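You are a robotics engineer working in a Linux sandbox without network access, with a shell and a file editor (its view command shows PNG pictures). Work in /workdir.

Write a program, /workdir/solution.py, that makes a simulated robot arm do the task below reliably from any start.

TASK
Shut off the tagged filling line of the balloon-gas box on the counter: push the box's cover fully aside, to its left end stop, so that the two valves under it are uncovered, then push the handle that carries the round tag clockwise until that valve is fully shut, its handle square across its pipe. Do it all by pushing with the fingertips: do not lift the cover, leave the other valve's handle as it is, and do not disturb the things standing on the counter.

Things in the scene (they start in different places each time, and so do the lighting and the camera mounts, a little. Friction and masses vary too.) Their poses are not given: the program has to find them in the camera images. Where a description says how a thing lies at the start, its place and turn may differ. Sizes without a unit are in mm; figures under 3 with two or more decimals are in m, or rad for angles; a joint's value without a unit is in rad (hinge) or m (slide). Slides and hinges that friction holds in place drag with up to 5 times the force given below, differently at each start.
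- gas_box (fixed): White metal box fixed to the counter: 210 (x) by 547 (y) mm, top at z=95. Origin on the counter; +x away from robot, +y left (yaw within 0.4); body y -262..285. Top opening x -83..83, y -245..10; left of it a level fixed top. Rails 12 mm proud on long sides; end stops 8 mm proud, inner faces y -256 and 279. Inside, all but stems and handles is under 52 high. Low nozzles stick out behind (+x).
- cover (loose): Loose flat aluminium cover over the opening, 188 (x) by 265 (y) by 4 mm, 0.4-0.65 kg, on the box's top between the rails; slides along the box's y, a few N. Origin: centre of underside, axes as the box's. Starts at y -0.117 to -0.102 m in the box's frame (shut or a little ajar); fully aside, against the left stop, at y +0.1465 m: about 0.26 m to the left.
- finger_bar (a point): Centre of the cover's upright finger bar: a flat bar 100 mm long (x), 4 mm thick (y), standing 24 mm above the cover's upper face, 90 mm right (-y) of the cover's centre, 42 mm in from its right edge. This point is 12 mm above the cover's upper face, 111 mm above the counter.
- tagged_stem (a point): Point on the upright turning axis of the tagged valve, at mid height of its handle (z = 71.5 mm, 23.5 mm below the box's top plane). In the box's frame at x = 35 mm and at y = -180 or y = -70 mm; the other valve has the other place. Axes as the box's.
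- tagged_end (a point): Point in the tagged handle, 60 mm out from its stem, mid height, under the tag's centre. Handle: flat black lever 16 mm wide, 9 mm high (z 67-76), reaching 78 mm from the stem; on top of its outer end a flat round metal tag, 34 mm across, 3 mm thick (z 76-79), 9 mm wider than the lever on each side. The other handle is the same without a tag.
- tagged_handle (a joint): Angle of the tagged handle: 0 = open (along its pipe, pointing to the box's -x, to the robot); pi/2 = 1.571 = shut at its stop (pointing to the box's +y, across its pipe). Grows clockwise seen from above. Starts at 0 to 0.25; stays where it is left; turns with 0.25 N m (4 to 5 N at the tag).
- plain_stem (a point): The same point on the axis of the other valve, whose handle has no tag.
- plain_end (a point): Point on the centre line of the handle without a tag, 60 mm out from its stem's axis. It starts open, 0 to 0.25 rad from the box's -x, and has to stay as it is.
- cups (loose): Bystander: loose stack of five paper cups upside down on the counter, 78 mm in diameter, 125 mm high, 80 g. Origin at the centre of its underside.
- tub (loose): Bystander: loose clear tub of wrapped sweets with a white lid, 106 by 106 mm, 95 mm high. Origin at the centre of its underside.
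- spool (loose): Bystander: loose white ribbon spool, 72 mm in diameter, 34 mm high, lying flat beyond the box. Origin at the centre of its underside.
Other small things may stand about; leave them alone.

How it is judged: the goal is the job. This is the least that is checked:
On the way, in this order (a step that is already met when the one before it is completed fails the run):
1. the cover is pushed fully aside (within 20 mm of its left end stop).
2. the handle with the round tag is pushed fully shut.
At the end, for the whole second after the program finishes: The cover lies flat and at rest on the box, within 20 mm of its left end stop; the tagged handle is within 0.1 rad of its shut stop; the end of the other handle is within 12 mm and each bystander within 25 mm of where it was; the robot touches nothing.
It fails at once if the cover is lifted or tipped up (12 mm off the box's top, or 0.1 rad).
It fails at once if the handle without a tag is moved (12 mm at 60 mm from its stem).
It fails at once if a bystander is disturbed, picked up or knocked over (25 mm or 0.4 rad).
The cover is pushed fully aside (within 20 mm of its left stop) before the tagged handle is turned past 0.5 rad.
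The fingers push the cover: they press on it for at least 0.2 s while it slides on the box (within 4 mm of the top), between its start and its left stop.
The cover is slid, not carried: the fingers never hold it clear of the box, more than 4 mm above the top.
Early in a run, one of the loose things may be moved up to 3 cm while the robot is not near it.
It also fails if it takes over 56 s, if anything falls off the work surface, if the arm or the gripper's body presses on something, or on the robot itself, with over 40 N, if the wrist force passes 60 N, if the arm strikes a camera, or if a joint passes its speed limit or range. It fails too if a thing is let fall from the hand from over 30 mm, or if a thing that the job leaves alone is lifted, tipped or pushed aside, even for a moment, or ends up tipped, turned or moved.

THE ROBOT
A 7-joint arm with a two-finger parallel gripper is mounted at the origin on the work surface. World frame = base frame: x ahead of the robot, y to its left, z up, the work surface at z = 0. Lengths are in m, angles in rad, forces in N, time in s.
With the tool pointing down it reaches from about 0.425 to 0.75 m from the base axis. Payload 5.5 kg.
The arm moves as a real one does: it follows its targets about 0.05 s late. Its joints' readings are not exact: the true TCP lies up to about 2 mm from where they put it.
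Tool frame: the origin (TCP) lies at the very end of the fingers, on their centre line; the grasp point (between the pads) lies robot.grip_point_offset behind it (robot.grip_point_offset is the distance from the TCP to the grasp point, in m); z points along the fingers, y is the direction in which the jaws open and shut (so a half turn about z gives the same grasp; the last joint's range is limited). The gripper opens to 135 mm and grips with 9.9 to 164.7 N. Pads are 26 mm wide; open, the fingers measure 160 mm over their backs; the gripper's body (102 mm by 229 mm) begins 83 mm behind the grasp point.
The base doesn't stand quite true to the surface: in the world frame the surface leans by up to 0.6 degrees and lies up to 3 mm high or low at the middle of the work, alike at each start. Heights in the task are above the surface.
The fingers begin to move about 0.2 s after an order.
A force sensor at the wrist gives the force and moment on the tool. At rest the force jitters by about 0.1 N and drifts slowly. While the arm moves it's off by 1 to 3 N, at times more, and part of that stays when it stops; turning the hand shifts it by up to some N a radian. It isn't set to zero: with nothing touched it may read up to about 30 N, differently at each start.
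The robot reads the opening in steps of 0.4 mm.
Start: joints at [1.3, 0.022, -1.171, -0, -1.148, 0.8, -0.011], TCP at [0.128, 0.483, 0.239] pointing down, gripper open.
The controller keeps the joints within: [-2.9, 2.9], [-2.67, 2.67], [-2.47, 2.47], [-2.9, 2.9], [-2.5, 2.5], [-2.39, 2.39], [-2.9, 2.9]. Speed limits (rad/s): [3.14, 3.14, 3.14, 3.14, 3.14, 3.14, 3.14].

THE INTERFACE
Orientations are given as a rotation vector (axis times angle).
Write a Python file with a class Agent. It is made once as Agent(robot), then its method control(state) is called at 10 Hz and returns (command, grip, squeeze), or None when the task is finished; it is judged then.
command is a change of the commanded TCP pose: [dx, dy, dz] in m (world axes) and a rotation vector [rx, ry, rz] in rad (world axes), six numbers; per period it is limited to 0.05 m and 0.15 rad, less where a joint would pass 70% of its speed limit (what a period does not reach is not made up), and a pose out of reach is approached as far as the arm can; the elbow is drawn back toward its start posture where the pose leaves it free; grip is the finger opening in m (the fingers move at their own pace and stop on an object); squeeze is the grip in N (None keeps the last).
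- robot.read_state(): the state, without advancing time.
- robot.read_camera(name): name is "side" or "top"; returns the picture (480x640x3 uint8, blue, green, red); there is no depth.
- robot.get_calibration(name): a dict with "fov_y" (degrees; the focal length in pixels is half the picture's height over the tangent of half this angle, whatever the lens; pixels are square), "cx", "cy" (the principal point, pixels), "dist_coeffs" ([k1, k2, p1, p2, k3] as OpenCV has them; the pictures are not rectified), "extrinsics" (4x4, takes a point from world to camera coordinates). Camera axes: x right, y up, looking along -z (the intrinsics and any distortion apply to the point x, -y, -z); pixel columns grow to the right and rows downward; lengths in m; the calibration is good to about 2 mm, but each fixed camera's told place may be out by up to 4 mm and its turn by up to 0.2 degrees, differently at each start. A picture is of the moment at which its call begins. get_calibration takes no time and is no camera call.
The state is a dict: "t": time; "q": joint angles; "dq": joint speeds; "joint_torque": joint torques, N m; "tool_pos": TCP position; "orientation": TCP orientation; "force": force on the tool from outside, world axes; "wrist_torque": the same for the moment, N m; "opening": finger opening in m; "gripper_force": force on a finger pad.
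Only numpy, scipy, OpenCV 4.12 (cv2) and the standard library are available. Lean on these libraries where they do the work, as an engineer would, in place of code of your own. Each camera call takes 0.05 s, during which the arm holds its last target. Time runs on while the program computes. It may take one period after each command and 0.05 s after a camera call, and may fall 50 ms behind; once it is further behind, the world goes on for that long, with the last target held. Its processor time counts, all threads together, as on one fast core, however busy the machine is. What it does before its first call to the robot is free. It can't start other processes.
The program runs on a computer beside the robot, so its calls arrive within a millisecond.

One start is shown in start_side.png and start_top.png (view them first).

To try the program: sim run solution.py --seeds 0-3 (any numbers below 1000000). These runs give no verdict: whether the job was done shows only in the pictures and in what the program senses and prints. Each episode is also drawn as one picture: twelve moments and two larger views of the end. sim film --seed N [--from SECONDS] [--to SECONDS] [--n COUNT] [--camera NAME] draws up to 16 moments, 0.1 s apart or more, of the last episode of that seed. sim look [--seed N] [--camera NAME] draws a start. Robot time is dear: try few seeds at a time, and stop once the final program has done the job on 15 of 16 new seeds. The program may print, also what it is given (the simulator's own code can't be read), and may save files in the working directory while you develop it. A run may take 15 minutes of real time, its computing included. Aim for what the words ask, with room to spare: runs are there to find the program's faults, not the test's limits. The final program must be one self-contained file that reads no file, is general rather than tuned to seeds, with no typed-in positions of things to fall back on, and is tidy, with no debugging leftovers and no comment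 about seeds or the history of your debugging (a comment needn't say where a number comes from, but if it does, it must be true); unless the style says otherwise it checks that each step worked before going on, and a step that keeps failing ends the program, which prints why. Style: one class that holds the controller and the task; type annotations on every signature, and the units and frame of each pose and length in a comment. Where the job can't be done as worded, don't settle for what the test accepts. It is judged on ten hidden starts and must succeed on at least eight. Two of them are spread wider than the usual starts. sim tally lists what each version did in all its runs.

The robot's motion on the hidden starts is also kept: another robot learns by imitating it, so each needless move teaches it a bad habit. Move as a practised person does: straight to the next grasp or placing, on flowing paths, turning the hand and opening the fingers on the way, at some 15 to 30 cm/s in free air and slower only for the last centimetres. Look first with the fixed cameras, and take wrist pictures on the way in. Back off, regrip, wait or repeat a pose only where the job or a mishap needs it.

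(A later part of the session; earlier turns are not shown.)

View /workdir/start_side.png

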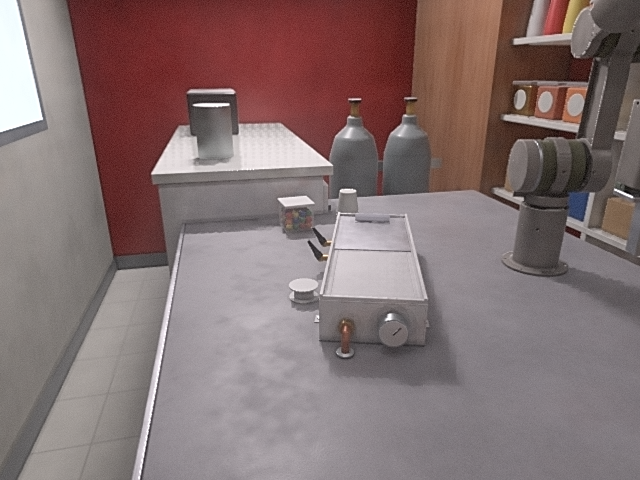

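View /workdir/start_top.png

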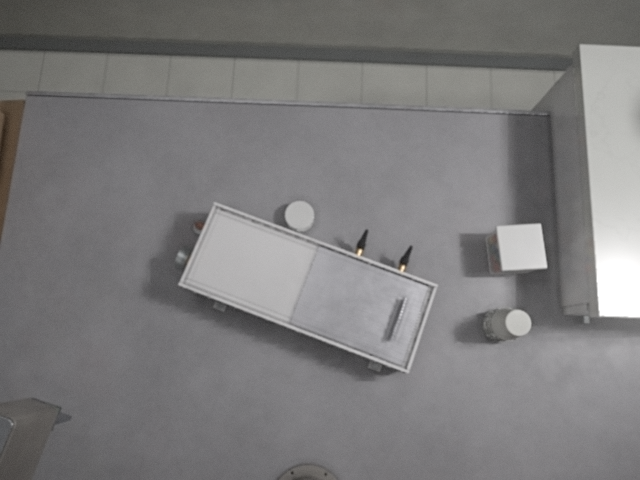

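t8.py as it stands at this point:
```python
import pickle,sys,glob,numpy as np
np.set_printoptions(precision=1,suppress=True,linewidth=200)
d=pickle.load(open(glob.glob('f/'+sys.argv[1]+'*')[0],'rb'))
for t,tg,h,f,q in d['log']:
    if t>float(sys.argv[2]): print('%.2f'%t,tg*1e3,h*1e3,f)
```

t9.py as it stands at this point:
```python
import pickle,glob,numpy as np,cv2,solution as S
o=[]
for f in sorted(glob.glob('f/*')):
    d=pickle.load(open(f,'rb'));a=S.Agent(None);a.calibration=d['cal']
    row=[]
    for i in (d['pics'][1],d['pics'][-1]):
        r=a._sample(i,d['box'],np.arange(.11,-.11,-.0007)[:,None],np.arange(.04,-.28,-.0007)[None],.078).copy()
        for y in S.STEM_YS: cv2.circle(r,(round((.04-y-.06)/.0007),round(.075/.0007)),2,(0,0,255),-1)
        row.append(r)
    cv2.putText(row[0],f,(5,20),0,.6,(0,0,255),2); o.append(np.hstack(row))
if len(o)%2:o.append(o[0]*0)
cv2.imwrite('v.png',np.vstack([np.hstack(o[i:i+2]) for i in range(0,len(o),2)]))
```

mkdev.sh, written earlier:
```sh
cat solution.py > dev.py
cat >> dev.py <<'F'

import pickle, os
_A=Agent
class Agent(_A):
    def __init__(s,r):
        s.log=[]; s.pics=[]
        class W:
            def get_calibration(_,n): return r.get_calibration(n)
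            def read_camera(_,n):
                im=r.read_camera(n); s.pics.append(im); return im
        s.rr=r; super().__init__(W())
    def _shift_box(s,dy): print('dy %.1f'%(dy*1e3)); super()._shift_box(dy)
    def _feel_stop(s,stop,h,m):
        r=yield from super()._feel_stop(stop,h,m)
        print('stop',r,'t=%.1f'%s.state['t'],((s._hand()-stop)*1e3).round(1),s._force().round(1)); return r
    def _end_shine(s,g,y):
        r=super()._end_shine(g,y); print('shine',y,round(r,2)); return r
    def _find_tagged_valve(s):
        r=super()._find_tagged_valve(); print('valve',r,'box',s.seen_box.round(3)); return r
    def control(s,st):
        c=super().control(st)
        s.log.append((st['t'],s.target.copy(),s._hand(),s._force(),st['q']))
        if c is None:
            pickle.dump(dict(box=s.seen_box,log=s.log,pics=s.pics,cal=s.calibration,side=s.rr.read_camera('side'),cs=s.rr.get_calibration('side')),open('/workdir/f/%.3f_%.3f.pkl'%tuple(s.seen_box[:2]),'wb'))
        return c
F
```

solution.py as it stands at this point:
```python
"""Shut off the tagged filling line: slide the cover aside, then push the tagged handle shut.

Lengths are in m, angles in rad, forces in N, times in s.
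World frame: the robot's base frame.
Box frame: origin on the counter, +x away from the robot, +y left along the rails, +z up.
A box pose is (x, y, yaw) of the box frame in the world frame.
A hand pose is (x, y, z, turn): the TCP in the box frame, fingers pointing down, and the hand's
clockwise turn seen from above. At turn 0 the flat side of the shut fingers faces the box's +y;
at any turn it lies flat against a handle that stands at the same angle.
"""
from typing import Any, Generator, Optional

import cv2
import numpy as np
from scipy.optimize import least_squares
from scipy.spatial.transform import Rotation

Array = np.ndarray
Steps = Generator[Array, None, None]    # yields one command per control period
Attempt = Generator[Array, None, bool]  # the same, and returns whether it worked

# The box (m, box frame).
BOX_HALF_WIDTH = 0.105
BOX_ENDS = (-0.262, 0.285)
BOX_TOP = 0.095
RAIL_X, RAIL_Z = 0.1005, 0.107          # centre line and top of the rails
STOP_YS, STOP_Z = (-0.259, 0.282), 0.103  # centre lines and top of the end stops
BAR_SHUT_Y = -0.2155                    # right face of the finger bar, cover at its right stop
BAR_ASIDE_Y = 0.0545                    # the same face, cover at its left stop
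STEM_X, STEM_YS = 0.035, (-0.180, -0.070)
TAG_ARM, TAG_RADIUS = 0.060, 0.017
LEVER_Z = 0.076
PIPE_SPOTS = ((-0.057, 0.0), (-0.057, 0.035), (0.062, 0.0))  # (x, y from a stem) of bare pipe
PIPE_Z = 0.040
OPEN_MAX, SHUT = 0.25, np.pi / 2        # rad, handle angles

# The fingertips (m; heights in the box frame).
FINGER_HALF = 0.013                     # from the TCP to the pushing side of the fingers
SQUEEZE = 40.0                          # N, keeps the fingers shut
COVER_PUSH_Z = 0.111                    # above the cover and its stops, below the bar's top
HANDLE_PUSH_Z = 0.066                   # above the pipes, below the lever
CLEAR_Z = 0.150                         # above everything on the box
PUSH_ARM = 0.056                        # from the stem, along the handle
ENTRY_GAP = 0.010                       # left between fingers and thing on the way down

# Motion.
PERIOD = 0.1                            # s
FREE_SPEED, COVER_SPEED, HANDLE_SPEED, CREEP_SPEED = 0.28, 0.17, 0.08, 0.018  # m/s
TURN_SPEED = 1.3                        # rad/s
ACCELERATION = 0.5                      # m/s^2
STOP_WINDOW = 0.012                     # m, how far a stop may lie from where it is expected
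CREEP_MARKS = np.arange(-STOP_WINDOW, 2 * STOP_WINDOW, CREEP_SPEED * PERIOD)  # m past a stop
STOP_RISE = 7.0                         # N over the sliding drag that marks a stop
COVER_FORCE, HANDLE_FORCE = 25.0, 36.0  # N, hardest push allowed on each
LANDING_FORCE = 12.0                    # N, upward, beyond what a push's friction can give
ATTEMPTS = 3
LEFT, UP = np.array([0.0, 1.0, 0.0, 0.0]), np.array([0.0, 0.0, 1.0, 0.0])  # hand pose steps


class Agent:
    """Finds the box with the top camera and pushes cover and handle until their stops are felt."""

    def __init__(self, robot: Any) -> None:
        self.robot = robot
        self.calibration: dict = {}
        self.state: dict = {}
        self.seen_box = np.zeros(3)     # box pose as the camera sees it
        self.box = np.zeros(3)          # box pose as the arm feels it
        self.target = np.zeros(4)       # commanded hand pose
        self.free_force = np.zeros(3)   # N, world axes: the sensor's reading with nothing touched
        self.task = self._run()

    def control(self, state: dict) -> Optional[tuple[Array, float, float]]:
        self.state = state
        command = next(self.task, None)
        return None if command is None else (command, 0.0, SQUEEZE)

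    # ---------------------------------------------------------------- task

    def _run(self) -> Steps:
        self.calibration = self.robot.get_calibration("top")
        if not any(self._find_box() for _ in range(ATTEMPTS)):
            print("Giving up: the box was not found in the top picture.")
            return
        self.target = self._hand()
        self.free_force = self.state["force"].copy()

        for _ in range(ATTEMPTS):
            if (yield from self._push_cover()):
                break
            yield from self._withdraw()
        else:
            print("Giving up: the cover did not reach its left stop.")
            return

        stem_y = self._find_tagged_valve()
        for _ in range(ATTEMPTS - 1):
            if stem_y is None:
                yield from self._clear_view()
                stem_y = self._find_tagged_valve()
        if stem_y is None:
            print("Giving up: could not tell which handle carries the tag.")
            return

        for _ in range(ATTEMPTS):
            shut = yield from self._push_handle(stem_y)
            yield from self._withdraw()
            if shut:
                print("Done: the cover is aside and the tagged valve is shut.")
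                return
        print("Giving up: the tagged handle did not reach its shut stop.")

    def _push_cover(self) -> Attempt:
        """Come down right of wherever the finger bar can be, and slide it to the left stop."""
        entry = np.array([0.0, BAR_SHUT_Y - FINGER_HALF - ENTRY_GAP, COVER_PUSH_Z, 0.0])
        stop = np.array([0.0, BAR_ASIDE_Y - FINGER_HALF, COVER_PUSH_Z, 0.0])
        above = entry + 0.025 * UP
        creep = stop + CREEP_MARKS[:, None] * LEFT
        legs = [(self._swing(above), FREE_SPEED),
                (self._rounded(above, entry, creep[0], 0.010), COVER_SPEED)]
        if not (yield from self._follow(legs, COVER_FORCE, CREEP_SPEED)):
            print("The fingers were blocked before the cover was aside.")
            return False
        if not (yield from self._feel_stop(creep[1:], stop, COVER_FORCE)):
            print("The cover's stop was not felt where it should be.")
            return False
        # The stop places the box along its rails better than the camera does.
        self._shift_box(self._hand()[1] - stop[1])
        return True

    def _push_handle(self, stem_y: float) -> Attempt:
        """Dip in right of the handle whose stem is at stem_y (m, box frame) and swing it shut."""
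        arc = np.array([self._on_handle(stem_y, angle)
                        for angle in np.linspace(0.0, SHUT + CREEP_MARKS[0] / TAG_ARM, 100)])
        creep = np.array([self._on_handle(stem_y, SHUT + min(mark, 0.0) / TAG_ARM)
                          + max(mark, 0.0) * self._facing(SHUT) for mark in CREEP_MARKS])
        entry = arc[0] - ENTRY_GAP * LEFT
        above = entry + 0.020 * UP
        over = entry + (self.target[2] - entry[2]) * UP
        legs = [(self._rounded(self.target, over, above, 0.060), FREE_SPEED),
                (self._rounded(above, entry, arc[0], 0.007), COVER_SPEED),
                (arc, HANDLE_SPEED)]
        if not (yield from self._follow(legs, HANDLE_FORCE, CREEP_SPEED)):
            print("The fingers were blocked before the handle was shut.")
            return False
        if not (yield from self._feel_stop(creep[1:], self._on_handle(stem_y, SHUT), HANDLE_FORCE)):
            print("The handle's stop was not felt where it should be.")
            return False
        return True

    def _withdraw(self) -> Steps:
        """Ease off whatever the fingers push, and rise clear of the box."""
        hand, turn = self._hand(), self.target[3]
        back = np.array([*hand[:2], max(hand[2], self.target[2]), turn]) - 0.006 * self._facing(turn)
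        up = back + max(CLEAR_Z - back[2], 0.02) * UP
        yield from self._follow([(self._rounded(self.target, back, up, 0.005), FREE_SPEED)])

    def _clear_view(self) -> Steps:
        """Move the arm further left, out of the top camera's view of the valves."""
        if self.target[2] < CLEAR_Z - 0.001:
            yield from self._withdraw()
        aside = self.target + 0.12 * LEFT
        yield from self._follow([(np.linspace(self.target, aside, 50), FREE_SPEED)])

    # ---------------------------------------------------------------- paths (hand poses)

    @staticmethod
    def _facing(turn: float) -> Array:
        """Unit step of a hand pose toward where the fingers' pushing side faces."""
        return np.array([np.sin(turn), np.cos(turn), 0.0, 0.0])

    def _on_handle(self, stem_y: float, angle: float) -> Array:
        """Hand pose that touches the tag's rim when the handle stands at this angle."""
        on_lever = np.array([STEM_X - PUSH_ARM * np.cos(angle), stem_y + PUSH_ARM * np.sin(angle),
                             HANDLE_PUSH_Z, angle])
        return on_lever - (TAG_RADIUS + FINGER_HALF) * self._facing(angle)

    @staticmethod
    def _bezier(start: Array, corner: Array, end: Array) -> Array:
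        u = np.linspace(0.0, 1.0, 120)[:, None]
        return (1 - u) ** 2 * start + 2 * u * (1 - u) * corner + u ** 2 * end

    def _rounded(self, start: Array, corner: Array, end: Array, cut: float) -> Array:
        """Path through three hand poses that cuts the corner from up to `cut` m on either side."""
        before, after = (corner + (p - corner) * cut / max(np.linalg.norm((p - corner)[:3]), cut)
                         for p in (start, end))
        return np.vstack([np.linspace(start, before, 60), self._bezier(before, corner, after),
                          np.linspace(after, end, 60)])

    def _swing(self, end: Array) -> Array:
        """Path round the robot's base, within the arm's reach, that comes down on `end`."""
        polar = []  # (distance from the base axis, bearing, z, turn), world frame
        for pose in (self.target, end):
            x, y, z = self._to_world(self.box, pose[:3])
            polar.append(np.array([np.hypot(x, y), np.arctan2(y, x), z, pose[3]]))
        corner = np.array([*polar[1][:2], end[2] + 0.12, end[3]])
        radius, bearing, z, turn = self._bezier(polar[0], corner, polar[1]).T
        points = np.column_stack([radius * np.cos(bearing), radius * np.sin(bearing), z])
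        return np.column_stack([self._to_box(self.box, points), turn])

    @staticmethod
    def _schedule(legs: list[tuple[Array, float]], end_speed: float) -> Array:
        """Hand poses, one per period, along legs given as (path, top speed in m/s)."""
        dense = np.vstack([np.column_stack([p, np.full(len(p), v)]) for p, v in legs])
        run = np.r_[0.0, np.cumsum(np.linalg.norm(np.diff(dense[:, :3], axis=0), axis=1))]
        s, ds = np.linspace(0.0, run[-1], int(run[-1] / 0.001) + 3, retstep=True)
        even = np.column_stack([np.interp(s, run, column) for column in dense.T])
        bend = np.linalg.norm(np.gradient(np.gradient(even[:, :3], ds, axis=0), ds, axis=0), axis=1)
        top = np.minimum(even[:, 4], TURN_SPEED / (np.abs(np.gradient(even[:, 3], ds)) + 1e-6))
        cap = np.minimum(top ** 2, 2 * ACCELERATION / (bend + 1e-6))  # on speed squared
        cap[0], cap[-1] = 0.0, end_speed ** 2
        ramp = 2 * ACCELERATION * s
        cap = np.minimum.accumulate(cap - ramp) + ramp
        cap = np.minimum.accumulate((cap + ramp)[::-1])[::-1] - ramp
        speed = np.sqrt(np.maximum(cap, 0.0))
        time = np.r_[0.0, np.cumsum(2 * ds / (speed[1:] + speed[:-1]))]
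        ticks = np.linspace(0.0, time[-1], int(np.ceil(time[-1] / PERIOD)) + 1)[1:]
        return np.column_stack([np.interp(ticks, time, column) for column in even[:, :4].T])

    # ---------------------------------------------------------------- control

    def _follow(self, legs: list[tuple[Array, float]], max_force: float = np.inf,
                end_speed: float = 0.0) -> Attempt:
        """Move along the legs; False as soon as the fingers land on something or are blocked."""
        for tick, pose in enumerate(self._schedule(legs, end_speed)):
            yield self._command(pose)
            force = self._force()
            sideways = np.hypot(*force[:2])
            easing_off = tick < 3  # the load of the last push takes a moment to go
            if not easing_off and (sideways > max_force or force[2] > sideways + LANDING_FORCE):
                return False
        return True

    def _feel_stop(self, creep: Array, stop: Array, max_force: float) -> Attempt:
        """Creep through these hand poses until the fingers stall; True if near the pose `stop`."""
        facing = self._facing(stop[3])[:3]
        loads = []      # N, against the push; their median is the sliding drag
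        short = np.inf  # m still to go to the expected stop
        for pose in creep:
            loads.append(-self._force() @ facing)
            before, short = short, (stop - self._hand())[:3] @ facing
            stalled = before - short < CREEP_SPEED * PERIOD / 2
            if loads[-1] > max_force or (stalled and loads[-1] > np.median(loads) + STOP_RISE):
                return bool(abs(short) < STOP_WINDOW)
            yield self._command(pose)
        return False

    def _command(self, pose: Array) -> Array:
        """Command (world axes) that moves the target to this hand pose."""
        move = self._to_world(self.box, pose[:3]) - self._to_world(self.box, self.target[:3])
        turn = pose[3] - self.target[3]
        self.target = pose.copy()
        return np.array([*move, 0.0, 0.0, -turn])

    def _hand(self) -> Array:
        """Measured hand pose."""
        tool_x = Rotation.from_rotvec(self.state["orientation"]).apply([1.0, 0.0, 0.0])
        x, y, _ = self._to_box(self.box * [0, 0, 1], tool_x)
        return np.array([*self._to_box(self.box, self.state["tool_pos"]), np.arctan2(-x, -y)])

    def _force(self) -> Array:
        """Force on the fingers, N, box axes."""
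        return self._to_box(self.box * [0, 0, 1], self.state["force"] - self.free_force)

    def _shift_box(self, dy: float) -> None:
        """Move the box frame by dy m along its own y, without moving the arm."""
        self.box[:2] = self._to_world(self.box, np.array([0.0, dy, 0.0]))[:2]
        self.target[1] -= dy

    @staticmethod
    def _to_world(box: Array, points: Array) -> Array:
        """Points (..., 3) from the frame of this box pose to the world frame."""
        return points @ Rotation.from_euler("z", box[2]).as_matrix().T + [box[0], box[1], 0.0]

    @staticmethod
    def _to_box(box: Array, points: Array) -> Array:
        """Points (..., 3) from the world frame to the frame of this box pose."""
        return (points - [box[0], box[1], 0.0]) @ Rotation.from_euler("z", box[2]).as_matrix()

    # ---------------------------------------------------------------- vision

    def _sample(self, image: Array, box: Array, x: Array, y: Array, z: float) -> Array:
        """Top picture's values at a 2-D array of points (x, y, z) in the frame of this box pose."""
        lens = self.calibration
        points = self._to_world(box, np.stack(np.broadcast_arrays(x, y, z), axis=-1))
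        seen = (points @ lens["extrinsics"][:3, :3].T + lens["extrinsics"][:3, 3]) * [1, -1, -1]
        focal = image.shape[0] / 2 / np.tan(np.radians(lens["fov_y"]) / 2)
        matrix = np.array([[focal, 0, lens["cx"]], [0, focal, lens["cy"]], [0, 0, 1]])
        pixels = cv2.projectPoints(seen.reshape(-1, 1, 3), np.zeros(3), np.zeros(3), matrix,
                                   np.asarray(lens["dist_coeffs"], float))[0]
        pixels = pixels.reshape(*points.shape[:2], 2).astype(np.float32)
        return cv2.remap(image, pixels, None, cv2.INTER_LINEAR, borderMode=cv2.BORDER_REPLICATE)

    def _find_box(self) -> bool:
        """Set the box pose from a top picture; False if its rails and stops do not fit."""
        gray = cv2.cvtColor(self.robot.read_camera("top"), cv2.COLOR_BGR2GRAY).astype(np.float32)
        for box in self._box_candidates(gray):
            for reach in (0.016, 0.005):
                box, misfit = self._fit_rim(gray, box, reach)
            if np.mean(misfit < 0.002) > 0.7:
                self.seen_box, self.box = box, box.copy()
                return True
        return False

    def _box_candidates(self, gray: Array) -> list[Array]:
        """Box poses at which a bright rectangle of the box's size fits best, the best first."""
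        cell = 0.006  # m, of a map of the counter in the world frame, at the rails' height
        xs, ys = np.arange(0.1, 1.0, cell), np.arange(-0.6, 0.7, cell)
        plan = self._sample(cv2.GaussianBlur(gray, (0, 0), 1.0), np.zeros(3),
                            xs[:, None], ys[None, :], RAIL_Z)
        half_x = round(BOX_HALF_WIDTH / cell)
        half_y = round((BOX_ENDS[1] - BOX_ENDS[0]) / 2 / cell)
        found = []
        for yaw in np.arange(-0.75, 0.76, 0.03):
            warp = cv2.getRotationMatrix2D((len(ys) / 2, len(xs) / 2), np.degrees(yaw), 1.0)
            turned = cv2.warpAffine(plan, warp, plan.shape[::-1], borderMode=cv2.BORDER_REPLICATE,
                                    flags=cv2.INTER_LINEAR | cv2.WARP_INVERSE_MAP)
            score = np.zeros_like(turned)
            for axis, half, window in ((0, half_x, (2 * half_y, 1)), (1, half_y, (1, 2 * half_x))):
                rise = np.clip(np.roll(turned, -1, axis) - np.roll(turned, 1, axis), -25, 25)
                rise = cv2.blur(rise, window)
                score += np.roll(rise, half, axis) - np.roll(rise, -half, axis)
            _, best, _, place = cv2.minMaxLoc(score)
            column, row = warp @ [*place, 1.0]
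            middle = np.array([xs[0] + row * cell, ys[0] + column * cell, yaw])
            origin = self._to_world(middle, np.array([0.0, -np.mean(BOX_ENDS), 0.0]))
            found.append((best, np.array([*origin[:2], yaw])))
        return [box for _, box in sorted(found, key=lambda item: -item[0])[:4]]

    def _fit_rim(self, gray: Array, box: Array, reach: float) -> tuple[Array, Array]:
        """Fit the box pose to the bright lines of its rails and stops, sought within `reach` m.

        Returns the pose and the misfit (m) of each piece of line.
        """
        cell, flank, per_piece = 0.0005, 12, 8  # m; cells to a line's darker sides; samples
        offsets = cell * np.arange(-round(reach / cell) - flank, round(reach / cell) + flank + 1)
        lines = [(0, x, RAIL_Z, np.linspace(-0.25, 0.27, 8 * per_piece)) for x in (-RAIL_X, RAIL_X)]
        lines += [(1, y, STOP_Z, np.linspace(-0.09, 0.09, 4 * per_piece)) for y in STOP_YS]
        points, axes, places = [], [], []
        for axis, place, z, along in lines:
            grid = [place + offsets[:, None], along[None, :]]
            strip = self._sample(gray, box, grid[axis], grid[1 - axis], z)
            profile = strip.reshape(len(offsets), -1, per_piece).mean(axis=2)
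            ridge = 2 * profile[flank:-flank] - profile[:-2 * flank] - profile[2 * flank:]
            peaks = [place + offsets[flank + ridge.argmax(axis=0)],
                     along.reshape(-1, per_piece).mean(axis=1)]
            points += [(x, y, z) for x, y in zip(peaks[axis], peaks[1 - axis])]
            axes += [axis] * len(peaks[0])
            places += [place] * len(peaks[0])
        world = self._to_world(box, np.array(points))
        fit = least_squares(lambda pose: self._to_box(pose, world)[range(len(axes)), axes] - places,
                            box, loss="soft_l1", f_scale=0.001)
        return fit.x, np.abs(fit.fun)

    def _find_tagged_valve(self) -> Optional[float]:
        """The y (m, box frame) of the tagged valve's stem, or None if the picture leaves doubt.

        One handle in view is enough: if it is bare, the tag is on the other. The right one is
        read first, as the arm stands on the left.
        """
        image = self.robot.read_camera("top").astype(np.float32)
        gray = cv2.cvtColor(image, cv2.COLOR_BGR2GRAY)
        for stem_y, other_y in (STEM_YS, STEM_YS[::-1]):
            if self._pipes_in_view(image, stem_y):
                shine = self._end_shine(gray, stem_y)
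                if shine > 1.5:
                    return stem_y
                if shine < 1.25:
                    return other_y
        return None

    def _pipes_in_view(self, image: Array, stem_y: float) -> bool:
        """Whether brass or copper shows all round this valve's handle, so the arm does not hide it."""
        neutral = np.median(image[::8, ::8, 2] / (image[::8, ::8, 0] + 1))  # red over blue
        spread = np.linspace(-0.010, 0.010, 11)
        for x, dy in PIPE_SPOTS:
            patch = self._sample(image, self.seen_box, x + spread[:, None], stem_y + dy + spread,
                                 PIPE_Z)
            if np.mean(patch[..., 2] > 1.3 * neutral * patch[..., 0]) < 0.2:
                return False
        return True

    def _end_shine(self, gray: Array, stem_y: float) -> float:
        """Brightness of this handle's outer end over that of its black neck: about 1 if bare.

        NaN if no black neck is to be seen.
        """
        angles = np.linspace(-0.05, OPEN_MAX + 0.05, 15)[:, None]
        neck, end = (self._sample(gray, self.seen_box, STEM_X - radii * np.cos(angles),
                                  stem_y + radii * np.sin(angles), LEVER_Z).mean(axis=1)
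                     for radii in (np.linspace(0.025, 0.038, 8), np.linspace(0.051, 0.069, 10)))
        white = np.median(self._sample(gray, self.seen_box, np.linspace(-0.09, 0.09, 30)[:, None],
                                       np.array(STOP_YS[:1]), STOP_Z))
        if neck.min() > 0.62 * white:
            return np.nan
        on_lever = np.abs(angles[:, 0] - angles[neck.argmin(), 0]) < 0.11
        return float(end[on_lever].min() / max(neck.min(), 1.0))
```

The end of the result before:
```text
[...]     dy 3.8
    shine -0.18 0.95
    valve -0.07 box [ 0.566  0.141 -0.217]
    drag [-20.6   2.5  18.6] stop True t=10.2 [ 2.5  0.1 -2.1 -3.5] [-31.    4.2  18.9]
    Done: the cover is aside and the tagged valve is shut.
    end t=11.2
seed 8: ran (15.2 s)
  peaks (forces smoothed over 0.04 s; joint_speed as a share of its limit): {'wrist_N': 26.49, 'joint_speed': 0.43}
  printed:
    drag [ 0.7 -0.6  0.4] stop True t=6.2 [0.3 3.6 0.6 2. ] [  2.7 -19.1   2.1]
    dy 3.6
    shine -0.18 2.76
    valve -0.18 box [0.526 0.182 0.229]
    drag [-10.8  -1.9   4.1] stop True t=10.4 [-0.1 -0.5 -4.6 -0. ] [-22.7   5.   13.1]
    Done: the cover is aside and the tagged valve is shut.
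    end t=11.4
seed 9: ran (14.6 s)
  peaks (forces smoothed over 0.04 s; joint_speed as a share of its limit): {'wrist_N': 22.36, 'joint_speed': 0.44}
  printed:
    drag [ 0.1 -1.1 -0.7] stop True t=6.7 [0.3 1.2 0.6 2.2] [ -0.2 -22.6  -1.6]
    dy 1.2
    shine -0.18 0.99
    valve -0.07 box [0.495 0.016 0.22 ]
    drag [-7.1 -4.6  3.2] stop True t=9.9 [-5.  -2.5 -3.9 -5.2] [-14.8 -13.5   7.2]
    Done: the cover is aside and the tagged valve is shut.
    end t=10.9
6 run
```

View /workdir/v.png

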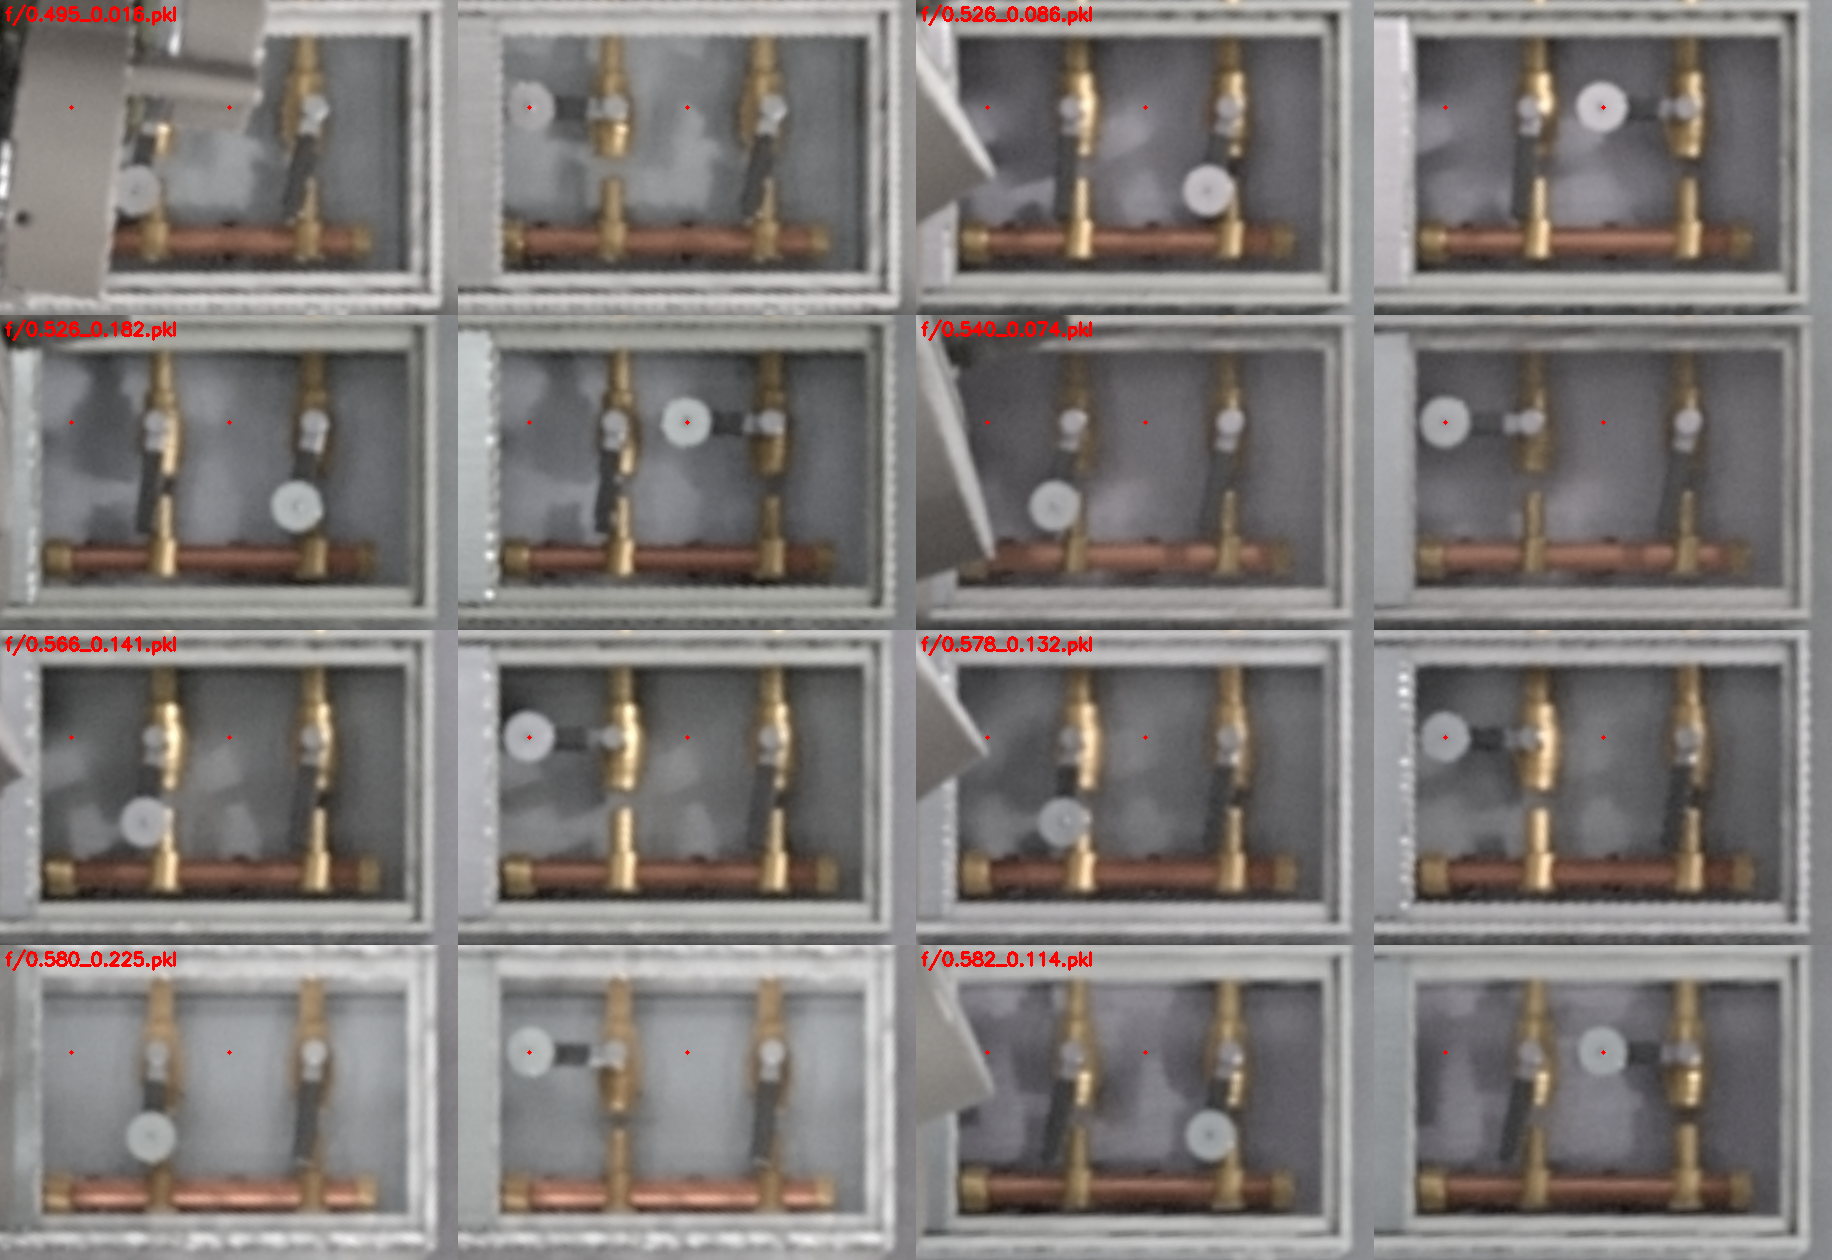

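```bash
cd /workdir; python3 - <<'E'
s=open('solution.py').read()
s=s[:s.index("    def _end_shine")]+'''    def _end_shine(self, gray: Array, stem_y: float) -> float:
        """Brightness of the best tag-sized patch at this handle's end over that of its black neck.

        A bare lever darkens every such patch and gives about 1. NaN if no black neck is seen.
        """
        angles = np.linspace(0.0, OPEN_MAX, 11)[:, None]

        def along(out: Array, aside: Array) -> Array:
            """Gray values, per handle angle, at points (m) out from the stem and aside of the lever."""
            x = STEM_X - out * np.cos(angles) + aside * np.sin(angles)
            y = stem_y + out * np.sin(angles) + aside * np.cos(angles)
            return self._sample(gray, self.seen_box, x, y, LEVER_Z)

        neck = along(np.linspace(0.025, 0.038, 8), np.zeros(8)).mean(axis=1).min()
        white = np.median(self._sample(gray, self.seen_box, np.linspace(-0.09, 0.09, 30)[:, None],
                                       np.array(STOP_YS[:1]), STOP_Z))
        if neck > 0.62 * white:
            return np.nan
        ring = 0.7 * TAG_RADIUS * np.exp(2j * np.pi * np.arange(24) / 24)
        patch = np.percentile(along(TAG_ARM + ring.real, ring.imag), 10, axis=1).max()
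        return float(patch / max(neck, 1.0))
'''
s=s.replace("shine > 1.5","shine > 1.7").replace("shine < 1.25","shine < 1.5")
open('solution.py','w').write(s)
E
cat > t10.py <<'E'
import pickle,glob,numpy as np,solution as S,cv2
class R:
    def read_camera(s,n): return s.im
r=R(); a=S.Agent(r)
for f in sorted(glob.glob('f*/*.pkl')):
    d=pickle.load(open(f,'rb')); a.calibration=d['cal']; a.seen_box=b=d['box']; r.im=d['pics'][1]; im=r.im.astype('f'); g=cv2.cvtColor(im,cv2.COLOR_BGR2GRAY)
    n=np.median(im[::8,::8,2]/(im[::8,::8,0]+1)); sp=np.linspace(-.01,.01,11); y=-.18
    fr=[(lambda p:round(float(np.mean(p[...,2]>1.3*n*p[...,0])),2))(a._sample(im,b,x+sp[:,None],y+dy+sp,.04)) for x,dy in S.PIPE_SPOTS]
    an=np.linspace(0,.25,11)[:,None]; rr=np.linspace(.025,.038,8)
    neck=a._sample(g,b,.035-rr*np.cos(an),y+rr*np.sin(an),.076).mean(1).min(); w=np.median(a._sample(g,b,np.linspace(-.09,.09,30)[:,None],np.array([-.259]),.103))
    F=np.array([l[3] for l in d['log'] if l[0]<11.5]); h=np.hypot(F[:,0],F[:,1])
    print(f,a._find_tagged_valve(),[round(a._end_shine(g,y),2) for y in S.STEM_YS],fr,'neck/white %.2f'%(neck/w),'land %.1f'%(F[:,2]-h).max())
E
python3 t10.py; python3 t8.py 0.566 6.8 | head -42
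```

```text
f/0.495_0.016.pkl -0.07 [1.06, 2.29] [0.97, 0.98, 0.93] neck/white 0.34 land 0.7
f/0.526_0.086.pkl -0.18 [2.48, 1.03] [1.0, 1.0, 1.0] neck/white 0.38 land 1.4
f/0.526_0.182.pkl -0.18 [2.86, 1.01] [1.0, 1.0, 0.94] neck/white 0.34 land 0.8
f/0.540_0.074.pkl -0.07 [0.99, 2.49] [1.0, 0.93, 0.81] neck/white 0.42 land 1.2
f/0.566_0.141.pkl -0.07 [0.98, 2.61] [1.0, 1.0, 1.0] neck/white 0.36 land 1.3
f/0.578_0.132.pkl -0.07 [0.98, 2.76] [1.0, 1.0, 1.0] neck/white 0.31 land 0.9
f/0.580_0.225.pkl -0.07 [1.1, 2.4] [1.0, 1.0, 0.6] neck/white 0.36 land 0.2
f/0.582_0.114.pkl -0.18 [2.62, 1.02] [1.0, 1.0, 0.97] neck/white 0.32 land 1.3
f0/0.564_0.005.pkl -0.18 [2.31, 1.39] [1.0, 1.0, 0.98] neck/white 0.35 land 0.3
f0/0.578_0.132.pkl -0.07 [0.98, 2.76] [1.0, 1.0, 1.0] neck/white 0.32 land 0.7
f0/0.580_0.225.pkl -0.07 [1.08, 2.38] [1.0, 1.0, 0.61] neck/white 0.36 land 1.0
f0/0.606_0.089.pkl -0.18 [2.75, 1.07] [1.0, 1.0, 0.98] neck/white 0.34 land 1.5
6.90 [-14.9 -65.  110.6   0. ] [ -9.5 -26.4 111.5  -1.2] [0.1 0.4 0.1]
7.00 [-17.8 -86.5 107.6   0. ] [-13.  -52.3 111.5  -0.7] [ 0.1 -0.   0.1]
7.10 [ -19.9 -102.2  100.8    0. ] [-16.2 -76.1 109.9  -0.1] [-0.4 -0.1  0.9]
7.20 [ -20.9 -109.5   90.3    0. ] [-18.7 -94.5 105.    0.2] [-0.4 -0.5  0.8]
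7.30 [ -21.  -110.    77.3    0. ] [ -20.3 -105.8   96.2    0.3] [ 0.3 -0.1  1.2]
7.40 [ -21.  -108.8   68.3    0. ] [ -22.9 -110.2   84.1    0.3] [-1.  -0.3 -0.6]
7.50 [ -21.  -101.5   66.     0. ] [ -22.  -110.    75.3    0.1] [-0.8  0.   0.2]
7.60 [-23.6 -94.5  66.   96.1] [ -20.2 -106.9   70.3    0.5] [0.9 0.  1.1]
7.70 [-26.2 -87.2  66.  217.5] [ -21.7 -100.    68.4   56. ] [ 0.1  0.3 -0. ]
7.80 [-27.8 -79.7  66.  338.9] [-24.1 -92.8  68.4 164.9] [ 0.5 -0.3  0.4]
7.90 [-28.5 -72.   66.  460.3] [-26.4 -86.7  68.  287.7] [  2.1 -15.9   8. ]
8.00 [-28.3 -64.3  66.  581.7] [-28.6 -79.8  66.3 409.8] [ -1.  -16.7  13.6]
8.10 [-27.1 -56.7  66.  703.1] [-29.4 -72.3  65.3 530.8] [ -7.8 -14.1  15.9]
8.20 [-25.  -49.3  66.  824.4] [-29.3 -64.7  65.1 651.9] [ -8.2 -14.3  17.1]
8.30 [-22.1 -42.1  66.  945.8] [-28.3 -57.3  65.  772.9] [-10.3 -13.3  15.9]
8.40 [ -18.3  -35.4   66.  1067.2] [-26.5 -50.2  64.9 893.7] [-13.6 -10.8  18.1]
8.50 [ -13.7  -29.2   66.  1188.6] [ -23.8  -43.3   64.8 1014.4] [-16.4  -7.8  19.5]
8.60 [  -8.6  -23.8   66.  1306.9] [ -20.2  -36.6   64.8 1134.8] [-19.5  -3.4  20.7]
8.70 [  -5.5  -21.1   66.  1370.8] [ -15.8  -30.5   64.8 1253.3] [-22.1   1.9  19.7]
8.80 [  -4.   -19.9   66.  1400.8] [ -11.4  -25.6   64.8 1340.5] [-20.6   2.5  18.6]
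8.90 [  -2.5  -18.7   66.  1430.8] [  -9.   -23.3   64.8 1385.9] [-20.2   3.7  18. ]
9.00 [  -1.   -17.6   66.  1460.8] [  -7.5  -22.    64.8 1416.2] [-20.6   5.3  17.7]
9.10 [   0.6  -16.6   66.  1490.8] [  -5.9  -20.7   64.8 1446.1] [-20.2   5.7  16.5]
9.20 [   2.2  -15.6   66.  1520.8] [  -4.3  -19.4   64.8 1475.9] [-20.2   6.3  16.6]
9.30 [   3.9  -14.6   66.  1550.8] [  -2.6  -18.2   64.9 1505.8] [-20.3   6.7  16.4]
9.40 [   5.6  -14.    66.  1570.8] [  -0.8  -17.    64.9 1535.7] [-20.1   7.5  15.8]
9.50 [   7.4  -14.    66.  1570.8] [   1.   -16.    64.9 1559.9] [-20.    8.2  15.9]
9.60 [   9.2  -14.    66.  1570.8] [   2.6  -15.2   64.9 1568.5] [-19.    7.5  15.4]
9.70 [  11.   -14.    66.  1570.8] [   4.   -14.6   64.8 1568.5] [-17.6   3.7  15.3]
9.80 [  12.8  -14.    66.  1570.8] [   5.6  -14.    64.7 1568.7] [-11.9  -2.1   5.3]
9.90 [  14.6  -14.    66.  1570.8] [   5.9  -13.9   64.1 1568.7] [-16.2  -4.2  12.4]
10.00 [  16.4  -14.    66.  1570.8] [   7.2  -13.7   64.1 1569.3] [-21.1  -0.6  13.1]
10.10 [  18.2  -14.    66.  1570.8] [   7.3  -13.8   64.  1568.2] [-25.5   2.2  16.4]
10.20 [  15.7  -14.    66.  1570.8] [   7.5  -13.9   63.9 1567.3] [-31.    4.2  18.9]
10.30 [   8.4  -13.9   66.  1570.8] [   7.5  -13.9   63.9 1567. ] [-30.7   5.1  19.7]
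10.40 [   2.   -13.9   68.5 1570.8] [   6.5  -14.5   63.9 1567. ] [-17.1   3.9   4.4]
10.50 [   1.5  -13.9   77.6 1570.8] [   5.5  -14.1   64.9 1570.6] [ 0.6 -0.4 -0.3]
10.60 [   1.5  -13.9   91.7 1570.8] [   3.3  -14.1   69.5 1572.1] [-0.7 -0.9 -1.1]
10.70 [   1.5  -13.9  110.6 1570.8] [   2.4  -14.2   80.3 1572.3] [-1.1 -0.5 -0.8]
10.80 [   1.5  -13.9  127.8 1570.8] [   2.   -13.9   99.1 1571.8] [-1.  -0.5 -0.1]
10.90 [   1.5  -13.9  140.1 1570.8] [   2.7  -13.4  118.4 1571.4] [ 0.1 -0.2  0.4]
11.00 [   1.5  -13.9  147.5 1570.8] [   2.6  -13.3  133.7 1571.1] [ 0.7  0.5 -0. ]
```

```bash
cd /workdir; sed -i 's/np.arange(-STOP_WINDOW, 2 \* STOP_WINDOW, CREEP_SPEED \* PERIOD)  # m past a stop/np.arange(-STOP_WINDOW, 0.030, CREEP_SPEED * PERIOD)  # m past the expected stop/' solution.py; sh mkdev.sh; mv f/* f0/; cp dev.py dev3.py; cat >> dev3.py <<'E'
_B=Agent
class Agent(_B):
    n=[0,0,0]
    def _push_cover(s):
        global COVER_PUSH_Z
        COVER_PUSH_Z=.111 if s.n[0] else .135; s.n[0]+=1
        return (yield from super()._push_cover())
    def _find_tagged_valve(s):
        s.n[1]+=1; r=super()._find_tagged_valve(); return r if s.n[1]>1 else None
    def _push_handle(s,y):
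        global HANDLE_PUSH_Z
        HANDLE_PUSH_Z=.066 if s.n[2] else .089; s.n[2]+=1
        return (yield from super()._push_handle(y))
E
sim run dev3.py --seeds 10; python3 t9.py; cat solution.py | sed -n 1,110p; awk 'length>100' solution.py
```

View /workdir/v.png

```text
seed 10: ran (30.85 s)
  peaks (forces smoothed over 0.04 s; joint_speed as a share of its limit): {'wrist_N': 34.72, 'joint_speed': 0.45}
  printed:
    drag [ 0.1 -0.4 -0.2] stop False t=8.4 [ 0.  29.   0.5  0. ] [-0.  -0.1  0. ]
    The cover's stop was not felt where it should be.
    drag [-0.4 -1.1  0.6] stop True t=13.6 [0.1 3.1 0.5 2.2] [  1.9 -15.9   0.5]
    dy 3.1
    shine -0.18 2.34
    valve -0.18 box [ 0.639 -0.051 -0.283]
    shine -0.18 2.34
    valve -0.18 box [ 0.639 -0.051 -0.283]
    drag [ 0.1 -0.1 -0.4] stop False t=20.9 [28.7  0.9  0.5  0.2] [ 0.2 -0.  -0.4]
    The handle's stop was not felt where it should be.
    drag [-14.3  -5.9   5.2] stop True t=25.9 [-0.1 -2.5 -2.5 -1.3] [-27.5  17.1  12.7]
    Done: the cover is aside and the tagged valve is shut.
    end t=27.1
seed 10 drawn, picture: /workdir/pics/film_24_10.png
1 run
"""Shut off the tagged filling line: slide the cover aside, then push the tagged handle shut.

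Lengths are in m, angles in rad, forces in N, times in s.
World frame: the robot's base frame.
Box frame: origin on the counter, +x away from the robot, +y left along the rails, +z up.
A box pose is (x, y, yaw) of the box frame in the world frame.
A hand pose is (x, y, z, turn): the TCP in the box frame, fingers pointing down, and the hand's
clockwise turn seen from above. At turn 0 the flat side of the shut fingers faces the box's +y;
at any turn it lies flat against a handle that stands at the same angle.
"""
from typing import Any, Generator, Optional

import cv2
import numpy as np
from scipy.optimize import least_squares
from scipy.spatial.transform import Rotation

Array = np.ndarray
Steps = Generator[Array, None, None]    # yields one command per control period
Attempt = Generator[Array, None, bool]  # the same, and returns whether it worked

# The box (m, box frame).
BOX_HALF_WIDTH = 0.105
BOX_ENDS = (-0.262, 0.285)
BOX_TOP = 0.095
RAIL_X, RAIL_Z = 0.1005, 0.107          # centre line and top of the rails
STOP_YS, STOP_Z = (-0.259, 0.282), 0.103  # centre lines and top of the end stops
BAR_SHUT_Y = -0.2155                    # right face of the finger bar, cover at its right stop
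BAR_ASIDE_Y = 0.0545                    # the same face, cover at its left stop
STEM_X, STEM_YS = 0.035, (-0.180, -0.070)
TAG_ARM, TAG_RADIUS = 0.060, 0.017
LEVER_Z = 0.076
PIPE_SPOTS = ((-0.057, 0.0), (-0.057, 0.035), (0.062, 0.0))  # (x, y from a stem) of bare pipe
PIPE_Z = 0.040
OPEN_MAX, SHUT = 0.25, np.pi / 2        # rad, handle angles

# The fingertips (m; heights in the box frame).
FINGER_HALF = 0.013                     # from the TCP to the pushing side of the fingers
SQUEEZE = 40.0                          # N, keeps the fingers shut
COVER_PUSH_Z = 0.111                    # above the cover and its stops, below the bar's top
HANDLE_PUSH_Z = 0.066                   # above the pipes, below the lever
CLEAR_Z = 0.150                         # above everything on the box
PUSH_ARM = 0.056                        # from the stem, along the handle
ENTRY_GAP = 0.010                       # left between fingers and thing on the way down

# Motion.
PERIOD = 0.1                            # s
FREE_SPEED, COVER_SPEED, HANDLE_SPEED, CREEP_SPEED = 0.28, 0.17, 0.08, 0.018  # m/s
TURN_SPEED = 1.3                        # rad/s
ACCELERATION = 0.5                      # m/s^2
STOP_WINDOW = 0.012                     # m, how far a stop may lie from where it is expected
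CREEP_MARKS = np.arange(-STOP_WINDOW, 0.030, CREEP_SPEED * PERIOD)  # m past the expected stop
STOP_RISE = 7.0                         # N over the sliding drag that marks a stop
COVER_FORCE, HANDLE_FORCE = 25.0, 36.0  # N, hardest push allowed on each
LANDING_FORCE = 12.0                    # N, upward, beyond what a push's friction can give
ATTEMPTS = 3
LEFT, UP = np.array([0.0, 1.0, 0.0, 0.0]), np.array([0.0, 0.0, 1.0, 0.0])  # hand pose steps


class Agent:
    """Finds the box with the top camera and pushes cover and handle until their stops are felt."""

    def __init__(self, robot: Any) -> None:
        self.robot = robot
        self.calibration: dict = {}
        self.state: dict = {}
        self.seen_box = np.zeros(3)     # box pose as the camera sees it
        self.box = np.zeros(3)          # box pose as the arm feels it
        self.target = np.zeros(4)       # commanded hand pose
        self.free_force = np.zeros(3)   # N, world axes: the sensor's reading with nothing touched
        self.task = self._run()

    def control(self, state: dict) -> Optional[tuple[Array, float, float]]:
        self.state = state
        command = next(self.task, None)
        return None if command is None else (command, 0.0, SQUEEZE)

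    # ---------------------------------------------------------------- task

    def _run(self) -> Steps:
        self.calibration = self.robot.get_calibration("top")
        if not any(self._find_box() for _ in range(ATTEMPTS)):
            print("Giving up: the box was not found in the top picture.")
            return
        self.target = self._hand()
        self.free_force = self.state["force"].copy()

        for _ in range(ATTEMPTS):
            if (yield from self._push_cover()):
                break
            yield from self._withdraw()
        else:
            print("Giving up: the cover did not reach its left stop.")
            return

        stem_y = self._find_tagged_valve()
        for _ in range(ATTEMPTS - 1):
            if stem_y is None:
                yield from self._clear_view()
                stem_y = self._find_tagged_valve()
        if stem_y is None:
            print("Giving up: could not tell which handle carries the tag.")
            return

        for _ in range(ATTEMPTS):
            shut = yield from self._push_handle(stem_y)
            yield from self._withdraw()
            if shut:
                print("Done: the cover is aside and the tagged valve is shut.")
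                return
        back = np.array([*hand[:2], max(hand[2], self.target[2]), turn]) - 0.006 * self._facing(turn)
        """Whether brass or copper shows all round this valve's handle, so the arm does not hide it."""
            """Gray values, per handle angle, at points (m) out from the stem and aside of the lever."""
```

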